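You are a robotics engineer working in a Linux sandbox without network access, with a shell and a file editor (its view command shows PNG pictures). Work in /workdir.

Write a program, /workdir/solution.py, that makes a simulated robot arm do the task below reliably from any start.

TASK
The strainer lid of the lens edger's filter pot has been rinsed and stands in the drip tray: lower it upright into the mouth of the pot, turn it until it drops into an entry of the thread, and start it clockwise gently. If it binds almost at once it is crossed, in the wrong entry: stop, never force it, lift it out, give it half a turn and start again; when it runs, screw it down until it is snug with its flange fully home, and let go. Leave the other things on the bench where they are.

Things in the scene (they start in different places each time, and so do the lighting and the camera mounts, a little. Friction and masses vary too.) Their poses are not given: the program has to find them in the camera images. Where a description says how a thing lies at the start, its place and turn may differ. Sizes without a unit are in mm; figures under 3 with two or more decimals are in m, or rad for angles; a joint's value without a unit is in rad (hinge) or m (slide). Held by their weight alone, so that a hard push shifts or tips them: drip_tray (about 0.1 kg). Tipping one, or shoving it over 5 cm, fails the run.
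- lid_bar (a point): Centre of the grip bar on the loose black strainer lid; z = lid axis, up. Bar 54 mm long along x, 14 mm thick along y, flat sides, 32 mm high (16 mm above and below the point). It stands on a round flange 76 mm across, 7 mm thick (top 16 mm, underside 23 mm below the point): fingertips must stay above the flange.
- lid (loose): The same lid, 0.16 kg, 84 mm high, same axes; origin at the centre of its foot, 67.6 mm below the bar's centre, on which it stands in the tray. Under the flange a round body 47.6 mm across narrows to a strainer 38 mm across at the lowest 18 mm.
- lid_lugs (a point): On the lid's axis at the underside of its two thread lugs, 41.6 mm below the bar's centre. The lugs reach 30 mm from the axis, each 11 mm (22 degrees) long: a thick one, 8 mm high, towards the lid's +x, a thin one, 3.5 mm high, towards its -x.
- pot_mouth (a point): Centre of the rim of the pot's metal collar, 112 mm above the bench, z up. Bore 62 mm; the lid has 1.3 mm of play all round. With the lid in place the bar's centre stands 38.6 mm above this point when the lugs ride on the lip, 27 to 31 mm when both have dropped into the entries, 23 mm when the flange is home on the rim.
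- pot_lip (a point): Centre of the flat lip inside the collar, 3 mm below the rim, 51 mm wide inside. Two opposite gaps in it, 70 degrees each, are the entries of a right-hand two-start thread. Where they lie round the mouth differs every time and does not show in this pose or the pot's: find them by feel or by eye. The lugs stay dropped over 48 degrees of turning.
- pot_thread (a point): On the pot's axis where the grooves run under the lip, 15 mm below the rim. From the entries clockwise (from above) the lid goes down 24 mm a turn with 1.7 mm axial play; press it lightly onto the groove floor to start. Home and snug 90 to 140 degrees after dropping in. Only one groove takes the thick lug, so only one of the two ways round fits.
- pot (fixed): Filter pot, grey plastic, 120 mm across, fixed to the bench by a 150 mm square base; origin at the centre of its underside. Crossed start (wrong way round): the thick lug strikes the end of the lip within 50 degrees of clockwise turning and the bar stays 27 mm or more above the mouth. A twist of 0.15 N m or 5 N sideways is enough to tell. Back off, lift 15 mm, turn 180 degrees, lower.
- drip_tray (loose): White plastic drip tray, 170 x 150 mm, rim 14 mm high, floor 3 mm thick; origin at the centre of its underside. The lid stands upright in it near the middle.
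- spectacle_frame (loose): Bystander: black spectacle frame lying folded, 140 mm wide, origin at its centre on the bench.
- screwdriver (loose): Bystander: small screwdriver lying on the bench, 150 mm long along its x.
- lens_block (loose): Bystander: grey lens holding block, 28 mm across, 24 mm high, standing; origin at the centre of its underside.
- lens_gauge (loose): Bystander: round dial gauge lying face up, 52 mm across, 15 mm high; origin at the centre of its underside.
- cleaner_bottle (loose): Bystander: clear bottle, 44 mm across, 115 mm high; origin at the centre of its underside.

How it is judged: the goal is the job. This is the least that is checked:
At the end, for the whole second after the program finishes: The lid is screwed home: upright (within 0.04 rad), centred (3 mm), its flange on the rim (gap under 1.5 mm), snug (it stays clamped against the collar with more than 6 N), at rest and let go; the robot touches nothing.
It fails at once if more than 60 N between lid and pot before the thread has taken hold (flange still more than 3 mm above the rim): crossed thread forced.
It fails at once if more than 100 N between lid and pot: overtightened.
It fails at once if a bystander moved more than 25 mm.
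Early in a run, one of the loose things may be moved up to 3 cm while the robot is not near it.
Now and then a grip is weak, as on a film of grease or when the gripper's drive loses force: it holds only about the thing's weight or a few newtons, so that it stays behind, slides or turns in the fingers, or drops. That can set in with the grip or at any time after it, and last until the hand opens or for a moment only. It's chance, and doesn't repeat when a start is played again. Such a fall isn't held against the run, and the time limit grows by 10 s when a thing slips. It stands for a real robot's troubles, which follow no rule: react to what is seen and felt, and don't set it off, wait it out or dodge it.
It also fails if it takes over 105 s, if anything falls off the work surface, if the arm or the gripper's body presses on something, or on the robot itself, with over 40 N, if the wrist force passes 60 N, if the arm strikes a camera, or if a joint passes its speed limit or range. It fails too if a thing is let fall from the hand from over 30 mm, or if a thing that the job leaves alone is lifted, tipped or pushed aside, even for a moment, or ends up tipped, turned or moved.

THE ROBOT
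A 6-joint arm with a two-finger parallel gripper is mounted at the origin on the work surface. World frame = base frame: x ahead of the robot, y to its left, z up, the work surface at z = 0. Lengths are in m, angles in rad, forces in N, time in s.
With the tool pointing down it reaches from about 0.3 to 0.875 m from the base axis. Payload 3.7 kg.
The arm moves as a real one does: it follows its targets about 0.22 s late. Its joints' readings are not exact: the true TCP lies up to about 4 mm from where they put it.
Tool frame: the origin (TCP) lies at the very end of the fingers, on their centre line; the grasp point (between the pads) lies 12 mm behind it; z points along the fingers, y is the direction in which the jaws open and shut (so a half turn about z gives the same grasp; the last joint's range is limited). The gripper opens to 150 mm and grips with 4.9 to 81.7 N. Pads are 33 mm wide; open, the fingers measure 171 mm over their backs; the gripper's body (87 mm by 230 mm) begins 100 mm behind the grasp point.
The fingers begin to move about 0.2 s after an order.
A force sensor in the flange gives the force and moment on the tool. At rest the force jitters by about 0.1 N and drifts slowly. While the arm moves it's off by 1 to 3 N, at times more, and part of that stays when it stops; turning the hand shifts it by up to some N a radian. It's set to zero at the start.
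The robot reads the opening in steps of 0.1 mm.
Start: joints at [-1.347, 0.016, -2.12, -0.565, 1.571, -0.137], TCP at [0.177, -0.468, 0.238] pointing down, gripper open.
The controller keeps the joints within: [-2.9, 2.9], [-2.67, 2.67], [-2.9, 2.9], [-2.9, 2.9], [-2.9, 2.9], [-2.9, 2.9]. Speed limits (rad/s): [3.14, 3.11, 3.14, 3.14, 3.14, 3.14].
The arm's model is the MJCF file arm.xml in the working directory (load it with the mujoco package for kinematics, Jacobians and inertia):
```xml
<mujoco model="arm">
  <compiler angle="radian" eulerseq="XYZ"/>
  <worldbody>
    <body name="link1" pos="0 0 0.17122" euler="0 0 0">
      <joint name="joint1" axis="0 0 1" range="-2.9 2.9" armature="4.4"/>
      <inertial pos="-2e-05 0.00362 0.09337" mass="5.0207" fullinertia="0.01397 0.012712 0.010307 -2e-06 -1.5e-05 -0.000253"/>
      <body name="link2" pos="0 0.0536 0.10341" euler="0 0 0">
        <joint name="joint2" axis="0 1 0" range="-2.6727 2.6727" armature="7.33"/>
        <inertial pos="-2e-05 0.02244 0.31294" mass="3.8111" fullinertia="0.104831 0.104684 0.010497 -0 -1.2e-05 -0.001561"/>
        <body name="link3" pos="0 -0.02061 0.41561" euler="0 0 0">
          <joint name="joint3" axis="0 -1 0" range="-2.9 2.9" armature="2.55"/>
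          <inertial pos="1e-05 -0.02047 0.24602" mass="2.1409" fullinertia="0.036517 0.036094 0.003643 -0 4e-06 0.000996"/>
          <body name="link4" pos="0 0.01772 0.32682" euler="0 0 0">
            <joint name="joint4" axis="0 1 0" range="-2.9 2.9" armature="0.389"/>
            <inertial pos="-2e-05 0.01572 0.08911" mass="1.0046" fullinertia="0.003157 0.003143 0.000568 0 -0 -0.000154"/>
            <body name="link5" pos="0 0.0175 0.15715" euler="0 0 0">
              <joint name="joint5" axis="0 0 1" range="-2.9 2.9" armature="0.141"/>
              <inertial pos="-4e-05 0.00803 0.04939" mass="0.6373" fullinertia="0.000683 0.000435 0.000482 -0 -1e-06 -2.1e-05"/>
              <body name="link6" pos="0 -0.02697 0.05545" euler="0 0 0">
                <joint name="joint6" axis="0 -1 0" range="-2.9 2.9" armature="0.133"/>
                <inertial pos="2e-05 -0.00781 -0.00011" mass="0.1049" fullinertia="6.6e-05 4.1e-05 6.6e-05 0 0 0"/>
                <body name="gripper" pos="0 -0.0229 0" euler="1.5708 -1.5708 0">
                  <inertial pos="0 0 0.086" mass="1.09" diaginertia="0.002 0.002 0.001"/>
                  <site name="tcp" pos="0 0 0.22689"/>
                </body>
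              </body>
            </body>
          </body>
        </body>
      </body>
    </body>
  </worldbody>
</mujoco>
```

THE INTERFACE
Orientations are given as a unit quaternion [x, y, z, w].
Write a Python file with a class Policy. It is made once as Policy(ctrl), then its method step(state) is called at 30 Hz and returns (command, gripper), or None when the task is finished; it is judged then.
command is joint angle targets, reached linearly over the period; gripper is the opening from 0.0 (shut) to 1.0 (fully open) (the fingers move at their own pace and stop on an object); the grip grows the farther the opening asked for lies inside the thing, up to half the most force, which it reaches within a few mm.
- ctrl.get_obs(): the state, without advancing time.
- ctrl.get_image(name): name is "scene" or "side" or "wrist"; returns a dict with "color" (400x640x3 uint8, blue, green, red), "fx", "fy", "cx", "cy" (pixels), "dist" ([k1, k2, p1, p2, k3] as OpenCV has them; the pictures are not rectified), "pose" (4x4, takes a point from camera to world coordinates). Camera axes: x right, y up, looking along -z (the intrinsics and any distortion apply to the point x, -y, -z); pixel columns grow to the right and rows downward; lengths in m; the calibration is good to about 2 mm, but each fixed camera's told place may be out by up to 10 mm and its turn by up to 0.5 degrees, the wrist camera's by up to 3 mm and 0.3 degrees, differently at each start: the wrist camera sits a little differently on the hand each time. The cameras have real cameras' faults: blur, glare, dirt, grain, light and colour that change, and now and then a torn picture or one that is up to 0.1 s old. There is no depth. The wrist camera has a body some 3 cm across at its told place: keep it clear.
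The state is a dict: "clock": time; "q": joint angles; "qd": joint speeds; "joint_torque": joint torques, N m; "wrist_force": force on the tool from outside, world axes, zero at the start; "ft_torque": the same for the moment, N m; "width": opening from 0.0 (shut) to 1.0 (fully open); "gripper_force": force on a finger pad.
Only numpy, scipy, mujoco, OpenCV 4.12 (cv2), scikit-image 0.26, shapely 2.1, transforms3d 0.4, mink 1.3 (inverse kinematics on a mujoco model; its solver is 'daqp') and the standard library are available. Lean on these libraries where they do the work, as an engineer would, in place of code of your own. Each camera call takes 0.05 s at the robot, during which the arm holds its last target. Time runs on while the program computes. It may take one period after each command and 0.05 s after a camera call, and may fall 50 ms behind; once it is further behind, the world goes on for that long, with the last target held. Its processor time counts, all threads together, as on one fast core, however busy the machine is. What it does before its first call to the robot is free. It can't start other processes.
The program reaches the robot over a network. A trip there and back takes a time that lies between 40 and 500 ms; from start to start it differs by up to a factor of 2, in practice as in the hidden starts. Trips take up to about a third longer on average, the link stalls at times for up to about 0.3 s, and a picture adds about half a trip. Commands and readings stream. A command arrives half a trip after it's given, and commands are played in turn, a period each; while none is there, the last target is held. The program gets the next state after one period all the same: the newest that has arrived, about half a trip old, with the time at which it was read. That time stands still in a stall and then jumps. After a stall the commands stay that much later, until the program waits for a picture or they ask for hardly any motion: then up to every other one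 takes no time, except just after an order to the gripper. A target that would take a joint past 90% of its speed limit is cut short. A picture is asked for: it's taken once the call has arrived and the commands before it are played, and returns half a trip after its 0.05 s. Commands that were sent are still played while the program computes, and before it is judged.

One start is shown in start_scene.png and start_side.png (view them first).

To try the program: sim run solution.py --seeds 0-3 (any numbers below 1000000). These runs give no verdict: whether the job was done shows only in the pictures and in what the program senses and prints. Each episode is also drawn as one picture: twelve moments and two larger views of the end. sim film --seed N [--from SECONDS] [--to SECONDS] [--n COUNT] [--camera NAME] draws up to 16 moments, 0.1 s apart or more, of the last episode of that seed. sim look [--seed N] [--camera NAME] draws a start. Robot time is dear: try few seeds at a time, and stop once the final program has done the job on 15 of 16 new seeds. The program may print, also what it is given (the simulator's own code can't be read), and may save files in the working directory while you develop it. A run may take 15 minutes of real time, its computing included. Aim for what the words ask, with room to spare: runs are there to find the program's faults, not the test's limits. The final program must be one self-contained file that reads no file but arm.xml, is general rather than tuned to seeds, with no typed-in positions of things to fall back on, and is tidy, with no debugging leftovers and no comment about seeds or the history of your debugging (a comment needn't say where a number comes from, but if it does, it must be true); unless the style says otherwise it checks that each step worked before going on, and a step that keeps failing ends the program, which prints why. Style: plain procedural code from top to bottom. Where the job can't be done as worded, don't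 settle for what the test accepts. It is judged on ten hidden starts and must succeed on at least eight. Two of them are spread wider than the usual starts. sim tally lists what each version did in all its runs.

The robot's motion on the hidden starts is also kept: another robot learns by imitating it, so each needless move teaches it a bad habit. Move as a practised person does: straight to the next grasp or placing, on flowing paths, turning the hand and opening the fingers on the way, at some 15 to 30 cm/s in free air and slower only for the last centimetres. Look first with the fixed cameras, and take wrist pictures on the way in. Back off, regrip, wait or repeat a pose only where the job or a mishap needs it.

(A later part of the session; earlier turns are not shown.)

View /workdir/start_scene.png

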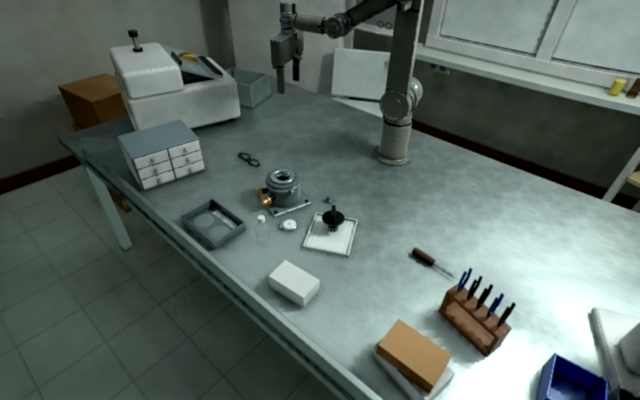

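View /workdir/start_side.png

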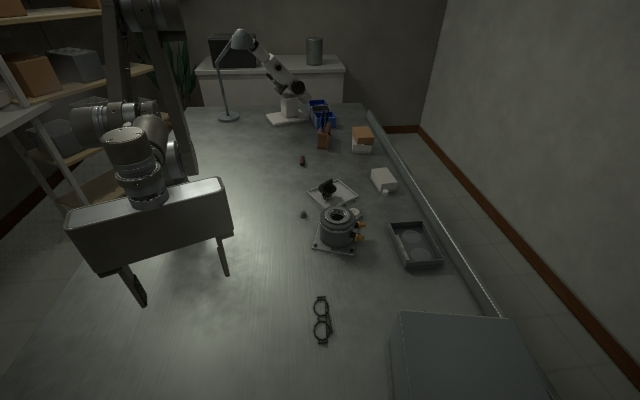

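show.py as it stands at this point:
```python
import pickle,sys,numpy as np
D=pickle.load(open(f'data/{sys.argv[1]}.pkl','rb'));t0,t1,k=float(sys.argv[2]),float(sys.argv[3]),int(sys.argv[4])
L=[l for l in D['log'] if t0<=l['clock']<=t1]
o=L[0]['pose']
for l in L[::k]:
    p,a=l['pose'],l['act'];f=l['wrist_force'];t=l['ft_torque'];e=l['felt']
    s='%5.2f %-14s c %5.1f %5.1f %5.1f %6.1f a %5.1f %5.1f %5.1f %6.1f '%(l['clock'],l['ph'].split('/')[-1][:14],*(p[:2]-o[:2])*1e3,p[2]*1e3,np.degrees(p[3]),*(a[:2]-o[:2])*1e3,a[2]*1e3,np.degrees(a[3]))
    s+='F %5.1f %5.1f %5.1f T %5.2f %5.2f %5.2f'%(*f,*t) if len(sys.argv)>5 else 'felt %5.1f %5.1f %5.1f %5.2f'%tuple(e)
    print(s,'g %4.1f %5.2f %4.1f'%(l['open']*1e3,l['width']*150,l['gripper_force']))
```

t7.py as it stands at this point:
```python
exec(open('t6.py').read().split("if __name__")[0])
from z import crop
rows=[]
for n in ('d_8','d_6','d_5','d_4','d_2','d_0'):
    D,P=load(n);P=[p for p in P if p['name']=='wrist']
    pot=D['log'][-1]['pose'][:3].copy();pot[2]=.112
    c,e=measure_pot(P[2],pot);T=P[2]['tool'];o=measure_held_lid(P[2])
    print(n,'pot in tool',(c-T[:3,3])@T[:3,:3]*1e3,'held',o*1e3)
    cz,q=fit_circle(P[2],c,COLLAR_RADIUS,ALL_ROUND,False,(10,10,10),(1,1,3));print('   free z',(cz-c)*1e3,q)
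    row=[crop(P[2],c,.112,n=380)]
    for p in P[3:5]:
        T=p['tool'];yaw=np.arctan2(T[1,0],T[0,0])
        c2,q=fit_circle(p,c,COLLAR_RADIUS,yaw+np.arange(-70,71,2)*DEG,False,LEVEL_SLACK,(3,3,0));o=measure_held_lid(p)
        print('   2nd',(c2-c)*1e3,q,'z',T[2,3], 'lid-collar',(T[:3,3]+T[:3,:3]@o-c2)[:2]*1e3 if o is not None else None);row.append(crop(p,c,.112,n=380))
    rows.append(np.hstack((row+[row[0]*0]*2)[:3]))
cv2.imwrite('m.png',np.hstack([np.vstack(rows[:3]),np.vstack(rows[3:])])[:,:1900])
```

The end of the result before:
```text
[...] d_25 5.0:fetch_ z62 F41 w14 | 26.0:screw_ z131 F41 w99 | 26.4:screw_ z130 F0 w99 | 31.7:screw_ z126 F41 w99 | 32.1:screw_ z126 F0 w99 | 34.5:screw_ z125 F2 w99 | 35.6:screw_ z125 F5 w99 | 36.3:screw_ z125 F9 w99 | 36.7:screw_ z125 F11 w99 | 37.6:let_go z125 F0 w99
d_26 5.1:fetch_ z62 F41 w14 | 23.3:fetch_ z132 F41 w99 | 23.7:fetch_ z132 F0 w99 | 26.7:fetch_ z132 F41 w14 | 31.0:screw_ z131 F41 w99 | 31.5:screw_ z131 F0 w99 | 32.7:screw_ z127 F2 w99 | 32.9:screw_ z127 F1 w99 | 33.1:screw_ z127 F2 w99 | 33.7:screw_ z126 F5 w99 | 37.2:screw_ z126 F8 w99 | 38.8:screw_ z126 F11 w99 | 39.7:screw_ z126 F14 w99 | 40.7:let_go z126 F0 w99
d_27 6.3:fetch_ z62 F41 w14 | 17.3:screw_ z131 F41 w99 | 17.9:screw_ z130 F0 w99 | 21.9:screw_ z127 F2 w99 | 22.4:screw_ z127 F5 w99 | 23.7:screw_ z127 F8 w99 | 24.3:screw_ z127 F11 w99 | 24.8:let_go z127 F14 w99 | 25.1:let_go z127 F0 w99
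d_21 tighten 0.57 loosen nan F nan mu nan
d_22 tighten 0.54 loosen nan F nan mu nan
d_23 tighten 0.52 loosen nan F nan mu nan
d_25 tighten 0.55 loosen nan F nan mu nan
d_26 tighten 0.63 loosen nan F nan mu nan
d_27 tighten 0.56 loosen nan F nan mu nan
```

```bash
cd /workdir; python show.py d_20 15.2 28 7; echo; python show.py d_24 13.2 25.3 7
```

```text
15.21 lower_until_to c   0.0   0.0 130.6   48.0 a   0.0  -0.0 131.9   48.0 felt   0.0  -0.1   0.6  0.00 g  6.0 13.81 40.8
15.45 lower_until_to c   0.0   0.0 129.9   48.0 a   0.1  -0.1 131.3   48.0 felt   0.0   0.0   1.4  0.01 g  6.0 13.81 40.8
15.68 thread_runs    c  -0.0   0.0 130.7   46.4 a   0.4  -0.4 131.2   48.0 felt  -1.0   0.9   5.7 -0.03 g  6.0 13.81 40.8
15.92 thread_runs    c  -0.0   0.0 130.6   44.0 a   0.7  -0.6 131.2   47.8 felt  -1.2   0.7   9.1 -0.02 g  6.0 13.81 40.8
16.15 thread_runs    c  -0.0   0.0 130.5   42.6 a   0.6  -0.6 131.1   45.8 felt  -0.1  -0.5   5.1  0.04 g  6.0 13.81 40.8
16.37 thread_runs    c  -0.0   0.0 130.4   41.8 a   0.5  -0.5 131.0   43.9 felt  -0.1  -0.4   6.7  0.04 g  6.0 13.81 40.8
16.62 thread_runs    c  -0.0   0.0 130.4   41.1 a   0.4  -0.4 130.9   42.5 felt  -0.1  -0.3   7.6  0.03 g  6.0 13.81 40.8
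16.83 thread_runs    c  -0.0   0.0 130.4   40.4 a   0.3  -0.4 130.8   41.7 felt  -0.1  -0.2   6.9  0.03 g  6.0 13.81 40.8
17.08 thread_runs    c  -0.0   0.0 130.3   39.7 a   0.3  -0.3 130.8   40.9 felt  -0.1  -0.1   7.1  0.03 g  6.0 13.81 40.8
17.32 thread_runs    c  -0.0   0.0 130.3   39.0 a   0.3  -0.3 130.7   40.2 felt  -0.3   0.2   7.6  0.03 g  6.0 13.81 40.8
17.55 thread_runs    c  -0.0   0.0 130.3   38.3 a   0.2  -0.2 130.7   39.5 felt  -0.9   1.3   8.4  0.06 g  6.0 13.81 40.8
17.78 thread_runs    c  -0.1   0.1 130.3   37.6 a   0.2  -0.2 130.6   38.8 felt  -2.1   2.9  10.6  0.13 g  6.0 13.81 40.8
18.02 glide          c  -0.1   0.1 131.2   40.6 a   0.2  -0.1 130.6   38.2 felt  -3.8   4.8  13.7  0.18 g  6.0 13.81 40.8
18.24 glide          c  -0.0   0.1 143.6   43.1 a   0.2  -0.1 130.6   38.4 felt  -2.6   3.8  14.6  0.04 g  6.0 13.81 40.8
18.47 glide          c  -0.0   0.0 154.7   45.4 a  -0.9   0.4 131.7   40.7 felt   4.6  -6.3  -1.4 -0.00 g  6.0 13.92 40.8
18.71 hold           c   0.0   0.0 155.2   45.5 a  -1.3   0.5 143.7   43.6 felt   3.7  -4.2   0.1  0.02 g  6.0 13.81 40.7
19.17 carry          c   0.1   0.2 155.2   45.3 a  -0.4   0.1 154.4   45.4 felt   0.0   0.1  -0.8  0.03 g  6.0 13.81 40.7
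19.40 carry          c   0.1   0.1 155.2   34.0 a  -0.1   0.1 154.9   45.4 felt   0.0   0.1  -0.1  0.04 g  6.0 13.81 40.7
19.63 carry          c   0.1   0.1 155.2    8.8 a   0.1   0.1 155.2   41.6 felt  -0.0   0.1  -0.3  0.03 g  6.0 13.81 40.7
19.86 carry          c   0.1   0.1 155.2  -16.9 a   0.4  -0.1 155.5   24.9 felt  -0.0   0.1   1.0  0.04 g  6.0 13.81 40.7
20.12 carry          c   0.1   0.1 155.2  -42.5 a   0.6  -0.4 155.8   -2.1 felt  -0.0   0.2  -0.3  0.06 g  6.0 13.81 40.7
20.33 carry          c   0.1   0.1 155.2  -68.2 a   0.5  -0.3 155.7  -25.8 felt  -0.0   0.2   0.3  0.11 g  6.0 13.81 40.7
20.57 carry          c   0.0   0.0 155.2  -93.9 a   0.4  -0.3 155.7  -52.4 felt  -0.0   0.2  -0.6  0.13 g  6.0 13.81 40.7
20.81 carry          c   0.0   0.0 155.2 -119.2 a   0.2  -0.2 155.7  -78.1 felt   0.1   0.2  -1.2  0.12 g  6.0 13.81 40.7
21.05 carry          c   0.0   0.0 155.2 -131.7 a  -0.0  -0.0 155.7 -104.6 felt   0.1   0.3   0.5  0.08 g  6.0 13.81 40.7
21.28 start_sinking  c   0.0   0.0 154.0 -132.0 a   0.1  -0.2 156.2 -124.9 felt   0.2   0.2  -1.3  0.07 g  6.0 13.81 40.7
21.51 start_sinking  c   0.0   0.0 151.9 -132.0 a   0.1  -0.2 156.2 -130.9 felt   0.2   0.2  -0.6  0.06 g  6.0 13.81 40.7
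21.75 lower_until_to c   0.0   0.0 149.8 -132.0 a   0.3  -0.3 153.8 -131.9 felt  -0.0  -0.1  -0.2 -0.00 g  6.0 13.81 40.7
21.98 lower_until_to c   0.0   0.0 147.7 -132.0 a   0.0  -0.0 151.2 -132.0 felt   0.0  -0.1   0.5  0.01 g  6.0 13.81 40.7
22.22 lower_until_to c   0.0   0.0 145.6 -132.0 a   0.0   0.0 149.1 -132.0 felt  -0.0   0.1   0.7  0.00 g  6.0 13.81 40.7
22.45 lower_until_to c   0.0   0.0 143.5 -132.0 a   0.0   0.0 147.0 -132.0 felt   0.0  -0.0   0.0  0.01 g  6.0 13.81 40.7
22.68 lower_until_to c   0.0   0.0 141.4 -132.0 a   0.3  -0.3 145.3 -132.0 felt  -0.1   0.6   3.3 -0.00 g  6.0 13.81 40.7
22.92 hold           c   0.0   0.0 144.6 -132.0 a   1.2  -1.2 144.9 -132.0 felt  -3.0   1.7  13.1  0.03 g  6.0 13.92 40.7
23.37 feel_for_entry c   0.2   0.3 144.7 -129.3 a   1.2  -0.8 145.0 -132.0 felt   1.1  -1.4   7.6 -0.05 g  6.0 13.81 40.7
23.58 feel_for_entry c   0.3   0.3 144.7 -124.7 a   1.1  -0.7 145.0 -131.1 felt   1.3  -1.2   7.3 -0.07 g  6.0 13.81 40.7
23.83 feel_for_entry c   0.3   0.2 144.7 -122.0 a   1.2  -0.6 145.1 -127.4 felt   2.0  -1.4   6.6 -0.05 g  6.0 13.81 40.7
24.07 feel_for_entry c   0.3   0.2 144.7 -117.3 a   1.2  -0.4 145.1 -125.3 felt   1.6  -0.7   7.5 -0.02 g  6.0 13.81 40.7
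24.28 feel_for_entry c   0.3   0.2 144.8 -112.7 a   1.2  -0.5 145.2 -122.2 felt   1.7  -0.4   8.0 -0.06 g  6.0 13.81 40.7
24.53 feel_for_entry c   0.4   0.2 144.8 -108.0 a   1.3  -0.5 145.2 -117.4 felt   1.6  -0.4   7.7 -0.03 g  6.0 13.81 40.7
24.77 feel_for_entry c   0.4   0.2 144.8 -103.3 a   1.3  -0.5 145.2 -112.8 felt   1.6  -0.2   8.2 -0.03 g  6.0 13.81 40.7
24.99 feel_for_entry c   0.4   0.2 144.9  -98.7 a   1.4  -0.5 145.2 -108.3 felt   1.6  -0.1   7.4 -0.01 g  6.0 13.81 40.7
25.23 feel_for_entry c   0.5   0.2 144.9  -94.0 a   1.4  -0.4 145.2 -103.4 felt   1.6   0.2   7.3 -0.02 g  6.0 13.81 40.7
25.46 feel_for_entry c   0.5   0.2 144.9  -89.3 a   1.4  -0.4 145.1  -98.9 felt   1.6   0.2   6.0 -0.01 g  6.0 13.81 40.7
25.70 feel_for_entry c   0.5   0.2 144.9  -84.7 a   1.4  -0.3 145.1  -94.1 felt   0.8   0.3   6.4  0.01 g  6.0 13.81 40.7
25.93 feel_for_entry c   0.5   0.2 144.9  -80.0 a   1.5  -0.3 145.1  -89.6 felt   1.2   0.5   7.9  0.01 g  6.0 13.81 40.7
26.17 feel_for_entry c   0.6   0.2 144.9  -75.3 a   1.6  -0.3 145.2  -84.7 felt   1.3   0.7   7.0  0.02 g  6.0 13.81 40.7
26.39 feel_for_entry c   0.6   0.2 144.9  -70.7 a   1.7  -0.3 145.2  -80.2 felt   1.2   0.8   7.0  0.01 g  6.0 13.81 40.7
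26.63 feel_for_entry c   0.6   0.2 144.9  -66.0 a   1.6  -0.2 145.1  -75.4 felt   0.9   0.6   5.3  0.03 g  6.0 13.81 40.7
26.85 feel_for_entry c   0.6   0.2 144.1  -64.7 a   0.9  -0.1 144.5  -71.1 felt   0.5  -2.3   0.6  0.07 g  6.0 13.81 40.7
27.09 feel_for_entry c   0.6   0.2 143.1  -64.7 a   0.9   0.0 144.4  -66.4 felt   1.1  -1.6   0.1  0.05 g  6.0 13.81 40.7
27.33 feel_for_entry c   0.6   0.1 142.0  -64.7 a   0.8   0.2 144.3  -64.9 felt   2.5  -3.3   0.7  0.03 g  6.0 13.81 40.7
27.55 feel_for_entry c   0.7   0.0 141.0  -64.7 a   0.8   0.1 143.8  -64.7 felt   1.8  -3.9   1.0  0.07 g  6.0 13.81 40.7
27.79 feel_for_entry c   0.7  -0.1 140.4  -62.7 a   0.8  -0.1 142.7  -64.7 felt  -1.5  -1.8   6.8  0.04 g  6.0 13.81 40.7

13.20 lower_until_to c   0.0   0.0 130.8   33.0 a  -0.1  -0.0 132.2   33.0 felt   3.4  -2.8   1.2  0.01 g  6.0 13.81 40.9
13.44 lower_until_to c   0.1  -0.1 130.1   33.0 a  -0.1  -0.0 131.7   33.0 felt   3.4  -2.8   1.8  0.00 g  6.0 13.81 40.9
13.64 thread_runs    c   0.1  -0.1 131.0   30.6 a   0.1  -0.1 131.6   33.0 felt  -0.4  -1.4   6.9  0.01 g  6.0 13.81 40.8
13.89 thread_runs    c   0.1  -0.1 131.0   28.5 a   0.5  -0.1 131.5   33.0 felt  -3.6   0.0  13.0 -0.04 g  6.0 13.81 40.9
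14.14 thread_runs    c  -0.0  -0.1 131.1   27.3 a   0.6  -0.1 131.5   31.7 felt  -0.2  -0.8   8.5  0.01 g  6.0 13.81 40.8
14.38 thread_runs    c  -0.0  -0.1 131.0   26.6 a   0.5   0.0 131.3   29.4 felt   0.2  -0.3   5.3  0.02 g  6.0 13.81 40.8
14.61 thread_runs    c  -0.0  -0.1 131.0   25.9 a   0.3  -0.0 131.2   27.9 felt   1.0  -1.4   6.0  0.04 g  6.0 13.81 40.8
14.83 thread_runs    c   0.0  -0.2 130.9   25.2 a   0.2  -0.1 131.2   27.0 felt   1.1  -1.8   6.1  0.03 g  6.0 13.81 40.8
15.03 thread_runs    c   0.0  -0.2 130.9   24.5 a   0.1  -0.2 131.1   26.3 felt   1.3  -1.7   6.3  0.03 g  6.0 13.81 40.8
15.31 thread_runs    c   0.0  -0.3 130.8   23.8 a   0.1  -0.2 131.1   25.5 felt   1.1  -1.8   6.0  0.02 g  6.0 13.81 40.8
15.53 thread_runs    c   0.0  -0.3 130.8   23.1 a   0.1  -0.3 131.0   24.8 felt   1.0  -1.8   6.8  0.04 g  6.0 13.81 40.8
15.78 thread_runs    c   0.1  -0.3 130.7   22.4 a   0.1  -0.3 131.0   24.1 felt   1.0  -1.7   7.2  0.05 g  6.0 13.81 40.8
15.96 thread_runs    c   0.1  -0.4 130.7   21.7 a   0.0  -0.3 130.9   23.5 felt   1.1  -1.8   7.1  0.06 g  6.0 13.81 40.8
16.24 thread_runs    c   0.1  -0.4 130.7   21.0 a   0.0  -0.3 130.9   22.7 felt   1.4  -1.9   7.3  0.06 g  6.0 13.81 40.8
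16.48 thread_runs    c   0.1  -0.4 130.6   20.3 a   0.0  -0.4 130.8   22.0 felt   1.6  -2.0   6.7  0.04 g  6.0 13.81 40.8
16.70 thread_runs    c   0.1  -0.5 130.6   19.6 a   0.0  -0.4 130.8   21.3 felt   1.7  -1.7   7.4  0.11 g  6.0 13.81 40.8
16.93 glide          c   0.1  -0.5 131.4   23.1 a   0.0  -0.3 130.8   20.7 felt   2.0  -1.1   7.5  0.19 g  6.0 13.81 40.9
17.18 glide          c  -0.1  -0.1 143.8   25.6 a   0.1  -0.3 130.7   19.9 felt   2.3  -0.9   8.1  0.39 g  6.0 13.81 40.9
17.41 glide          c  -0.3   0.2 155.0   27.8 a   0.2  -0.2 130.8   21.7 felt   2.2  -1.3   8.0 -0.10 g  6.0 13.81 40.8
17.63 hold           c  -0.3   0.2 155.6   27.9 a  -0.4  -0.4 135.3   24.1 felt  12.2  -5.3  -4.5  0.00 g  6.0 13.92 40.9
18.25 carry          c   1.4   1.1 155.6   27.8 a   0.7   1.2 154.4   27.8 felt   1.5  -2.4  -0.9 -0.01 g  6.0 13.92 40.1
18.48 carry          c   1.3   1.1 155.6   16.4 a   1.2   1.2 155.2   27.9 felt   0.1   0.1  -0.6 -0.01 g  6.0 13.92 40.1
18.66 carry          c   1.0   0.9 155.6   -8.8 a   1.3   1.2 155.4   27.2 felt   0.1   0.1  -0.6  0.02 g  6.0 13.92 40.1
18.94 carry          c   0.8   0.8 155.6  -34.4 a   1.7   0.9 155.9   12.7 felt   0.0   0.0   0.3 -0.01 g  6.0 13.92 40.1
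19.18 carry          c   0.5   0.7 155.6  -60.1 a   1.5   0.8 156.0  -10.0 felt   0.1   0.0  -0.1 -0.02 g  6.0 13.92 40.1
19.41 carry          c   0.3   0.5 155.6  -85.8 a   1.2   0.7 156.0  -34.5 felt  -0.0  -0.0  -0.7 -0.03 g  6.0 13.92 40.1
19.65 carry          c   0.0   0.4 155.6 -111.4 a   0.5   0.7 156.0  -60.1 felt  -0.0  -0.0  -0.9 -0.03 g  6.0 13.92 40.1
19.88 carry          c  -0.2   0.3 155.6 -136.4 a   0.5   0.4 156.9  -85.6 felt  -0.1  -0.0   0.2 -0.04 g  6.0 13.92 40.1
20.11 carry          c  -0.3   0.2 155.6 -146.9 a   0.2   0.4 156.9 -110.3 felt  -0.0   0.1  -0.0 -0.02 g  6.0 13.92 40.1
20.31 start_sinking  c  -0.3   0.2 154.1 -147.0 a   0.1   0.7 157.0 -131.2 felt  -0.1   0.1   0.1 -0.05 g  6.0 13.92 40.1
20.54 start_sinking  c  -0.3   0.2 152.0 -147.0 a   0.1   1.0 156.9 -144.1 felt  -0.0   0.1  -0.3 -0.04 g  6.0 13.92 40.1
20.80 lower_until_to c  -0.3   0.2 149.9 -147.0 a   0.2   0.8 155.2 -146.7 felt   0.0  -0.0   0.1 -0.00 g  6.0 13.92 40.1
21.05 lower_until_to c  -0.3   0.2 147.8 -147.0 a  -0.2   0.3 152.1 -147.0 felt   0.0   0.0   0.3  0.00 g  6.0 13.92 40.1
21.12 lower_until_to c  -0.3   0.2 146.3 -147.0 a  -0.3   0.3 151.4 -147.0 felt  -0.0  -0.1  -0.2  0.01 g  6.0 13.92 40.1
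21.52 lower_until_to c  -0.3   0.2 144.5 -147.0 a  -0.4   0.2 148.2 -147.0 felt   0.0   0.0  -0.1  0.01 g  6.0 13.92 40.1
21.73 lower_until_to c  -0.3   0.2 142.4 -147.0 a  -0.3   0.2 147.3 -147.0 felt   0.0   0.0   0.3  0.01 g  6.0 13.92 40.1
21.98 lower_until_to c  -0.3   0.2 140.3 -147.0 a  -0.2   0.1 145.3 -147.0 felt   0.0  -0.3   1.0  0.01 g  6.0 13.92 40.1
22.22 lower_until_to c  -0.3   0.2 138.2 -147.0 a   0.0  -0.4 143.7 -147.0 felt   0.8  -2.3   2.6  0.01 g  6.0 13.92 40.2
22.44 lower_until_to c  -0.3   0.1 136.1 -147.0 a  -0.2  -0.5 141.4 -147.0 felt   1.4  -4.1   1.4  0.04 g  6.0 13.92 40.4
22.65 lower_until_to c  -0.3  -0.0 134.0 -147.0 a  -0.3  -0.5 139.5 -147.0 felt   1.5  -4.8   1.6  0.04 g  6.0 13.92 40.5
22.89 lower_until_to c  -0.3  -0.2 132.7 -147.0 a  -0.3  -0.5 137.3 -147.0 felt   1.3  -5.4   1.6  0.03 g  6.0 13.92 40.5
23.14 lower_until_to c  -0.2  -0.4 132.0 -147.0 a  -0.2  -0.5 135.1 -147.0 felt   1.3  -5.6   2.4  0.01 g  6.0 13.92 40.5
23.38 thread_runs    c  -0.2  -0.5 133.3 -148.2 a   0.1  -0.6 133.8 -147.0 felt  -0.6  -4.3   6.9  0.02 g  6.0 13.92 40.5
23.59 thread_runs    c  -0.3  -0.6 133.2 -150.7 a   0.5  -0.6 133.7 -147.0 felt  -3.4  -3.2  12.5  0.03 g  6.0 13.92 40.5
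23.84 thread_runs    c  -0.4  -0.7 133.4 -152.2 a   0.6  -0.7 133.6 -147.5 felt  -5.0  -2.2  13.8  0.08 g  6.0 13.92 40.5
24.08 thread_runs    c  -0.5  -0.7 133.5 -153.1 a   0.4  -0.6 133.5 -149.8 felt  -2.1  -2.7  11.0  0.08 g  6.0 13.92 40.5
24.32 thread_runs    c  -0.5  -0.8 133.6 -153.8 a   0.3  -0.6 133.4 -151.6 felt  -0.7  -3.0   8.9  0.08 g  6.0 13.92 40.5
24.52 thread_runs    c  -0.5  -0.9 133.6 -154.5 a   0.2  -0.6 133.3 -152.6 felt   0.7  -3.4   8.0  0.11 g  6.0 13.92 40.5
24.77 glide          c  -0.5  -0.9 135.2 -150.7 a   0.1  -0.8 133.3 -153.5 felt   3.3  -4.3   5.4  0.17 g  6.0 13.92 40.5
25.00 glide          c  -0.4  -0.2 149.2 -147.8 a   0.0  -1.0 133.3 -154.2 felt   3.9  -5.4   4.6  0.21 g  6.0 13.81 40.7
25.25 glide          c  -0.3   0.2 157.7 -146.1 a  -0.6  -0.7 133.6 -151.8 felt   4.1  -3.8   2.7  0.00 g  6.0 13.81 40.6
```

```bash
cd /workdir; cat > t7.py <<'E'
exec(open('t6.py').read().split("if __name__")[0])
for n in ('d_20','d_26','d_8','d_24','d_25','d_6','d_5'):
    D,P=load(n);P=[p for p in P if p['name']=='wrist']
    pot=D['log'][-1]['pose'][:3].copy();pot[2]=.112
    c,e=measure_pot(P[2],pot);T=P[2]['tool'];o=measure_held_lid(P[2])
    print(n,'pot in tool',(c-T[:3,3])@T[:3,:3]*1e3,'held',o*1e3,'yaw %.0f'%(np.arctan2(T[1,0],T[0,0])/DEG))
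    for p in P[3:9]:
        T=p['tool'];yaw=np.arctan2(T[1,0],T[0,0]);c2=c
        for r in(3,1): c2,q=fit_circle(p,c2,COLLAR_RADIUS,yaw+np.arange(-70,71,2)*DEG,False,LEVEL_SLACK,(r,r,0))
        o=measure_held_lid(p)
        if o is not None: print('   %-14s yaw %4.0f z %.0f'%(D['log'][p['i']-1]['ph'].split('/')[2],yaw/DEG,T[2,3]*1e3),'collar-first (world)',(c2-c)[:2]*1e3,'(tool)',((c2-c)@T[:3,:3])[:2]*1e3,'q %.2f'%q,'lid-collar (tool)',((T[:3,3]+T[:3,:3]@o-c2)@T[:3,:3])[:2]*1e3,'held',o*1e3)
E
python t7.py; python show.py d_26 14.8 24 8
```

```text
d_20 pot in tool [22.08 98.01 83.35] held [0.8  0.2  1.04] yaw -30
   start_thread   yaw   45 z 154 collar-first (world) [-0.61 -0.78] (tool) [-0.99  0.12] q 0.99 lid-collar (tool) [ 0.97 -0.26] held [1.01 0.46 0.87]
   start_thread   yaw -132 z 145 collar-first (world) [-1.13 -2.1 ] (tool) [ 2.32 -0.56] q 0.89 lid-collar (tool) [-2.61 -1.16] held [0.63 0.31 0.7 ]
   start_thread   yaw   45 z 154 collar-first (world) [-0.55 -0.77] (tool) [-0.93  0.16] q 0.99 lid-collar (tool) [ 0.89 -0.31] held [1.09 0.61 0.66]
   start_thread   yaw -132 z 145 collar-first (world) [-1.3  -1.63] (tool) [ 2.08 -0.13] q 0.82 lid-collar (tool) [-2.46 -1.78] held [0.61 0.39 1.1 ]
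   start_thread   yaw   44 z 154 collar-first (world) [-0.6  -0.72] (tool) [-0.93  0.09] q 0.96 lid-collar (tool) [ 1.16 -0.43] held [1.13 0.62 0.95]
   start_thread   yaw -132 z 146 collar-first (world) [-1.17 -1.52] (tool) [ 1.91 -0.15] q 0.86 lid-collar (tool) [-2.56 -1.85] held [0.67 0.35 1.51]
d_26 pot in tool [ 75.86 -20.42  83.52] held [ 0.77  0.71 -0.26] yaw 78
   start_thread   yaw   37 z 153 collar-first (world) [0.05 0.25] (tool) [ 0.19 -0.17] q 0.94 lid-collar (tool) [-1.45 -0.63] held [0.97 0.63 0.56]
   start_thread   yaw -139 z 141 collar-first (world) [-2.05 -0.93] (tool) [2.16 0.65] q 0.85 lid-collar (tool) [-1.12  0.87] held [0.81 0.66 0.2 ]
d_8 pot in tool [111.62 -24.17  82.98] held [ 0.35  0.69 -0.34] yaw 85
   drop_into_entry yaw  106 z 140 collar-first (world) [-0.65  1.34] (tool) [ 1.46 -0.25] q 0.80 lid-collar (tool) [-0.79 -0.36] held [ 0.39  0.65 -0.39]
d_24 pot in tool [26.55 97.88 83.89] held [0.69 0.33 0.84] yaw 16
   start_thread   yaw   28 z 152 collar-first (world) [ 0.77 -1.45] (tool) [0.02 1.64] q 0.96 lid-collar (tool) [ 0.55 -2.25] held [2.62 0.66 1.76]
   start_thread   yaw -146 z 157 collar-first (world) [-0.28 -2.34] (tool) [ 1.53 -1.79] q 1.00 lid-collar (tool) [-2.13  2.7 ] held [1.95 0.05 3.  ]
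   start_thread   yaw   28 z 157 collar-first (world) [ 0.69 -1.29] (tool) [0.01 1.47] q 0.97 lid-collar (tool) [ 1.24 -0.96] held [3.43 0.39 1.48]
   start_thread   yaw -147 z 157 collar-first (world) [-0.36 -2.41] (tool) [ 1.62 -1.82] q 1.00 lid-collar (tool) [-1.98  2.71] held [ 2.88 -0.01  3.6 ]
   start_thread   yaw -147 z 158 collar-first (world) [-0.38 -2.57] (tool) [ 1.73 -1.94] q 0.96 lid-collar (tool) [-1.97  3.36] held [ 3.08  0.7  22.39]
   start_thread   yaw -147 z 157 collar-first (world) [-0.47 -2.49] (tool) [ 1.76 -1.82] q 0.96 lid-collar (tool) [-4.32  3.72] held [ 0.69  1.13 25.18]
d_25 pot in tool [ 75.32 -10.8   83.24] held [0.02 0.32 0.39] yaw 73
   start_thread   yaw  113 z 153 collar-first (world) [-0.05  0.61] (tool) [0.58 0.2 ] q 1.00 lid-collar (tool) [-0.19 -1.34] held [-0.24  0.04  2.45]
d_6 pot in tool [ 93.1  -40.36  83.34] held [0.9  0.42 0.76] yaw 83
   half_turn      yaw    2 z 154 collar-first (world) [ 0.74 -1.44] (tool) [0.7  1.46] q 0.85 lid-collar (tool) [-2.47 -1.31] held [0.61 0.35 1.43]
d_5 pot in tool [ 23.19 102.65  83.58] held [0.11 0.69 1.41] yaw -2
   half_turn      yaw   -6 z 154 collar-first (world) [ 1.12 -1.25] (tool) [1.24 1.13] q 1.00 lid-collar (tool) [-0.81 -1.07] held [1.5  0.78 1.7 ]
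14.80 thread_runs    c   0.0   0.0 130.8   29.9 a   0.3  -0.5 131.2   31.3 felt   3.1  -2.0   6.2  0.10 g  6.0 13.81 40.8
15.06 thread_runs    c   0.1  -0.1 130.7   29.1 a   0.3  -0.7 131.2   30.5 felt   4.3  -2.8   6.2  0.13 g  6.0 13.81 40.8
15.31 glide          c   0.0  -0.1 136.9   33.6 a   0.4  -0.9 131.2   29.8 felt   5.5  -3.6   6.2  0.14 g  6.0 13.81 40.9
15.57 glide          c  -0.3  -0.3 153.8   37.0 a   0.4  -0.6 131.2   31.3 felt  -0.2  -2.1  12.4 -0.10 g  6.0 13.81 40.8
15.87 hold           c  -0.3  -0.3 155.8   37.4 a  -0.5   0.2 139.7   34.5 felt   9.8   3.7  -3.2  0.03 g  6.0 13.81 40.8
16.33 carry          c  -0.1  -0.2 155.8   37.3 a  -0.9   0.1 154.5   37.4 felt   0.1   0.1  -0.5  0.02 g  6.0 13.81 40.8
16.60 carry          c  -0.1  -0.2 155.8   22.6 a  -0.4  -0.1 155.4   37.4 felt   0.1   0.1  -0.4  0.00 g  6.0 13.81 40.8
16.86 carry          c  -0.2  -0.2 155.8   -6.6 a  -0.2  -0.2 155.7   31.0 felt   0.1   0.1  -1.1 -0.03 g  6.0 13.81 40.8
17.14 carry          c  -0.2  -0.2 155.8  -35.9 a  -0.1  -0.6 155.7    5.9 felt   0.1  -0.0   0.3 -0.00 g  6.0 13.81 40.8
17.40 carry          c  -0.2  -0.3 155.8  -65.2 a   0.1  -1.0 155.9  -22.1 felt   0.1  -0.0   0.1 -0.02 g  6.0 13.81 40.8
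17.67 carry          c  -0.2  -0.3 155.8  -94.6 a   0.2  -1.2 156.3  -51.4 felt   0.1  -0.1  -0.4  0.01 g  6.0 13.81 40.8
17.93 carry          c  -0.3  -0.3 155.8 -123.8 a   0.2  -1.2 156.8  -79.8 felt   0.0  -0.2  -1.6 -0.01 g  6.0 13.81 40.8
18.20 carry          c  -0.3  -0.3 155.8 -138.8 a   0.2  -1.1 157.1 -110.0 felt  -0.0  -0.3  -0.9  0.04 g  6.0 13.81 40.8
18.46 start_sinking  c  -0.3  -0.3 154.3 -139.0 a   0.1  -0.8 157.0 -132.5 felt  -0.1  -0.2  -1.0 -0.01 g  6.0 13.81 40.8
18.73 lower_until_to c  -0.3  -0.3 151.9 -139.0 a   0.0  -0.8 156.0 -138.4 felt   0.0   0.0   0.0  0.00 g  6.0 13.81 40.8
18.99 lower_until_to c  -0.3  -0.3 149.5 -139.0 a  -0.0  -0.7 153.1 -139.0 felt   0.1   0.1   1.0  0.01 g  6.0 13.81 40.8
19.24 lower_until_to c  -0.3  -0.3 147.1 -139.0 a  -0.2  -0.4 150.7 -139.0 felt   0.1   0.1   0.4  0.01 g  6.0 13.81 40.8
19.53 lower_until_to c  -0.3  -0.3 144.7 -139.0 a  -0.3  -0.3 148.0 -139.0 felt   0.0   0.1   0.3  0.03 g  6.0 13.81 40.8
19.80 lower_until_to c  -0.3  -0.3 142.3 -139.0 a  -0.3  -0.3 145.6 -139.0 felt   0.0   0.2   1.1  0.01 g  6.0 13.81 40.8
20.06 hold           c  -0.3  -0.3 143.5 -139.0 a   0.1  -0.4 143.9 -139.0 felt  -4.9  -2.2   9.4  0.04 g  6.0 13.81 40.8
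20.57 feel_for_entry c  -0.2  -0.2 143.2 -139.0 a  -0.7  -0.4 142.3 -139.0 felt  -1.4  -1.5  -0.1 -0.00 g  6.0 13.81 40.8
20.80 feel_for_entry c  -0.2  -0.3 142.0 -139.0 a  -0.6  -0.4 142.9 -139.0 felt  -2.2  -2.4  -0.4  0.00 g  6.0 13.81 40.8
21.08 feel_for_entry c  -0.3  -0.4 140.8 -139.0 a  -0.3  -0.4 143.1 -139.0 felt  -4.9  -4.0  -0.2  0.02 g  6.0 13.81 40.8
21.35 feel_for_entry c  -0.5  -0.5 139.6 -139.0 a  -0.1  -0.6 142.3 -139.0 felt  -5.1  -5.4   1.9  0.01 g  6.0 13.81 40.8
21.63 feel_for_entry c  -0.7  -0.7 138.7 -137.7 a  -0.1  -0.7 141.2 -139.0 felt  -4.7  -5.7   2.0 -0.02 g  6.0 13.81 40.8
21.90 feel_for_entry c  -0.8  -0.9 137.5 -137.7 a  -0.1  -0.8 140.4 -138.2 felt  -3.6  -5.9   1.8 -0.05 g  6.0 13.81 40.8
22.15 lower_until_to c  -0.9  -1.1 135.1 -137.7 a  -0.2  -0.8 139.4 -137.7 felt  -3.7  -4.6   2.2 -0.03 g  6.0 13.81 40.8
22.42 lower_until_to c  -1.0  -1.2 133.1 -137.7 a  -0.3  -0.8 137.5 -137.7 felt  -3.5  -4.1   2.2 -0.02 g  6.0 13.81 40.8
22.69 lower_until_to c  -1.2  -1.4 132.3 -137.7 a  -0.5  -0.7 135.3 -137.6 felt  -3.1  -3.8   2.1 -0.02 g  6.0 13.81 40.8
22.95 lower_until_to c  -1.2  -1.5 131.5 -137.7 a  -0.7  -0.7 133.5 -137.6 felt  -1.4  -1.7   1.4 -0.01 g  6.0 13.81 40.8
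23.21 lower_until_to c  -1.2  -1.5 130.7 -137.7 a  -0.9  -0.8 132.3 -137.7 felt  -0.1   0.2   1.5 -0.00 g  6.0 13.81 40.8
23.49 open_fingers   c  -1.2  -1.5 131.8 -137.7 a  -0.5  -0.8 132.2 -137.7 felt  -5.3  -0.8  11.1 -0.07 g 72.0 13.81 40.8
23.76 open_fingers   c  -1.2  -1.5 131.8 -137.7 a  -0.7  -1.1 132.0 -137.7 felt   0.0   0.1   1.9  0.00 g 72.0 30.21  0.0
```

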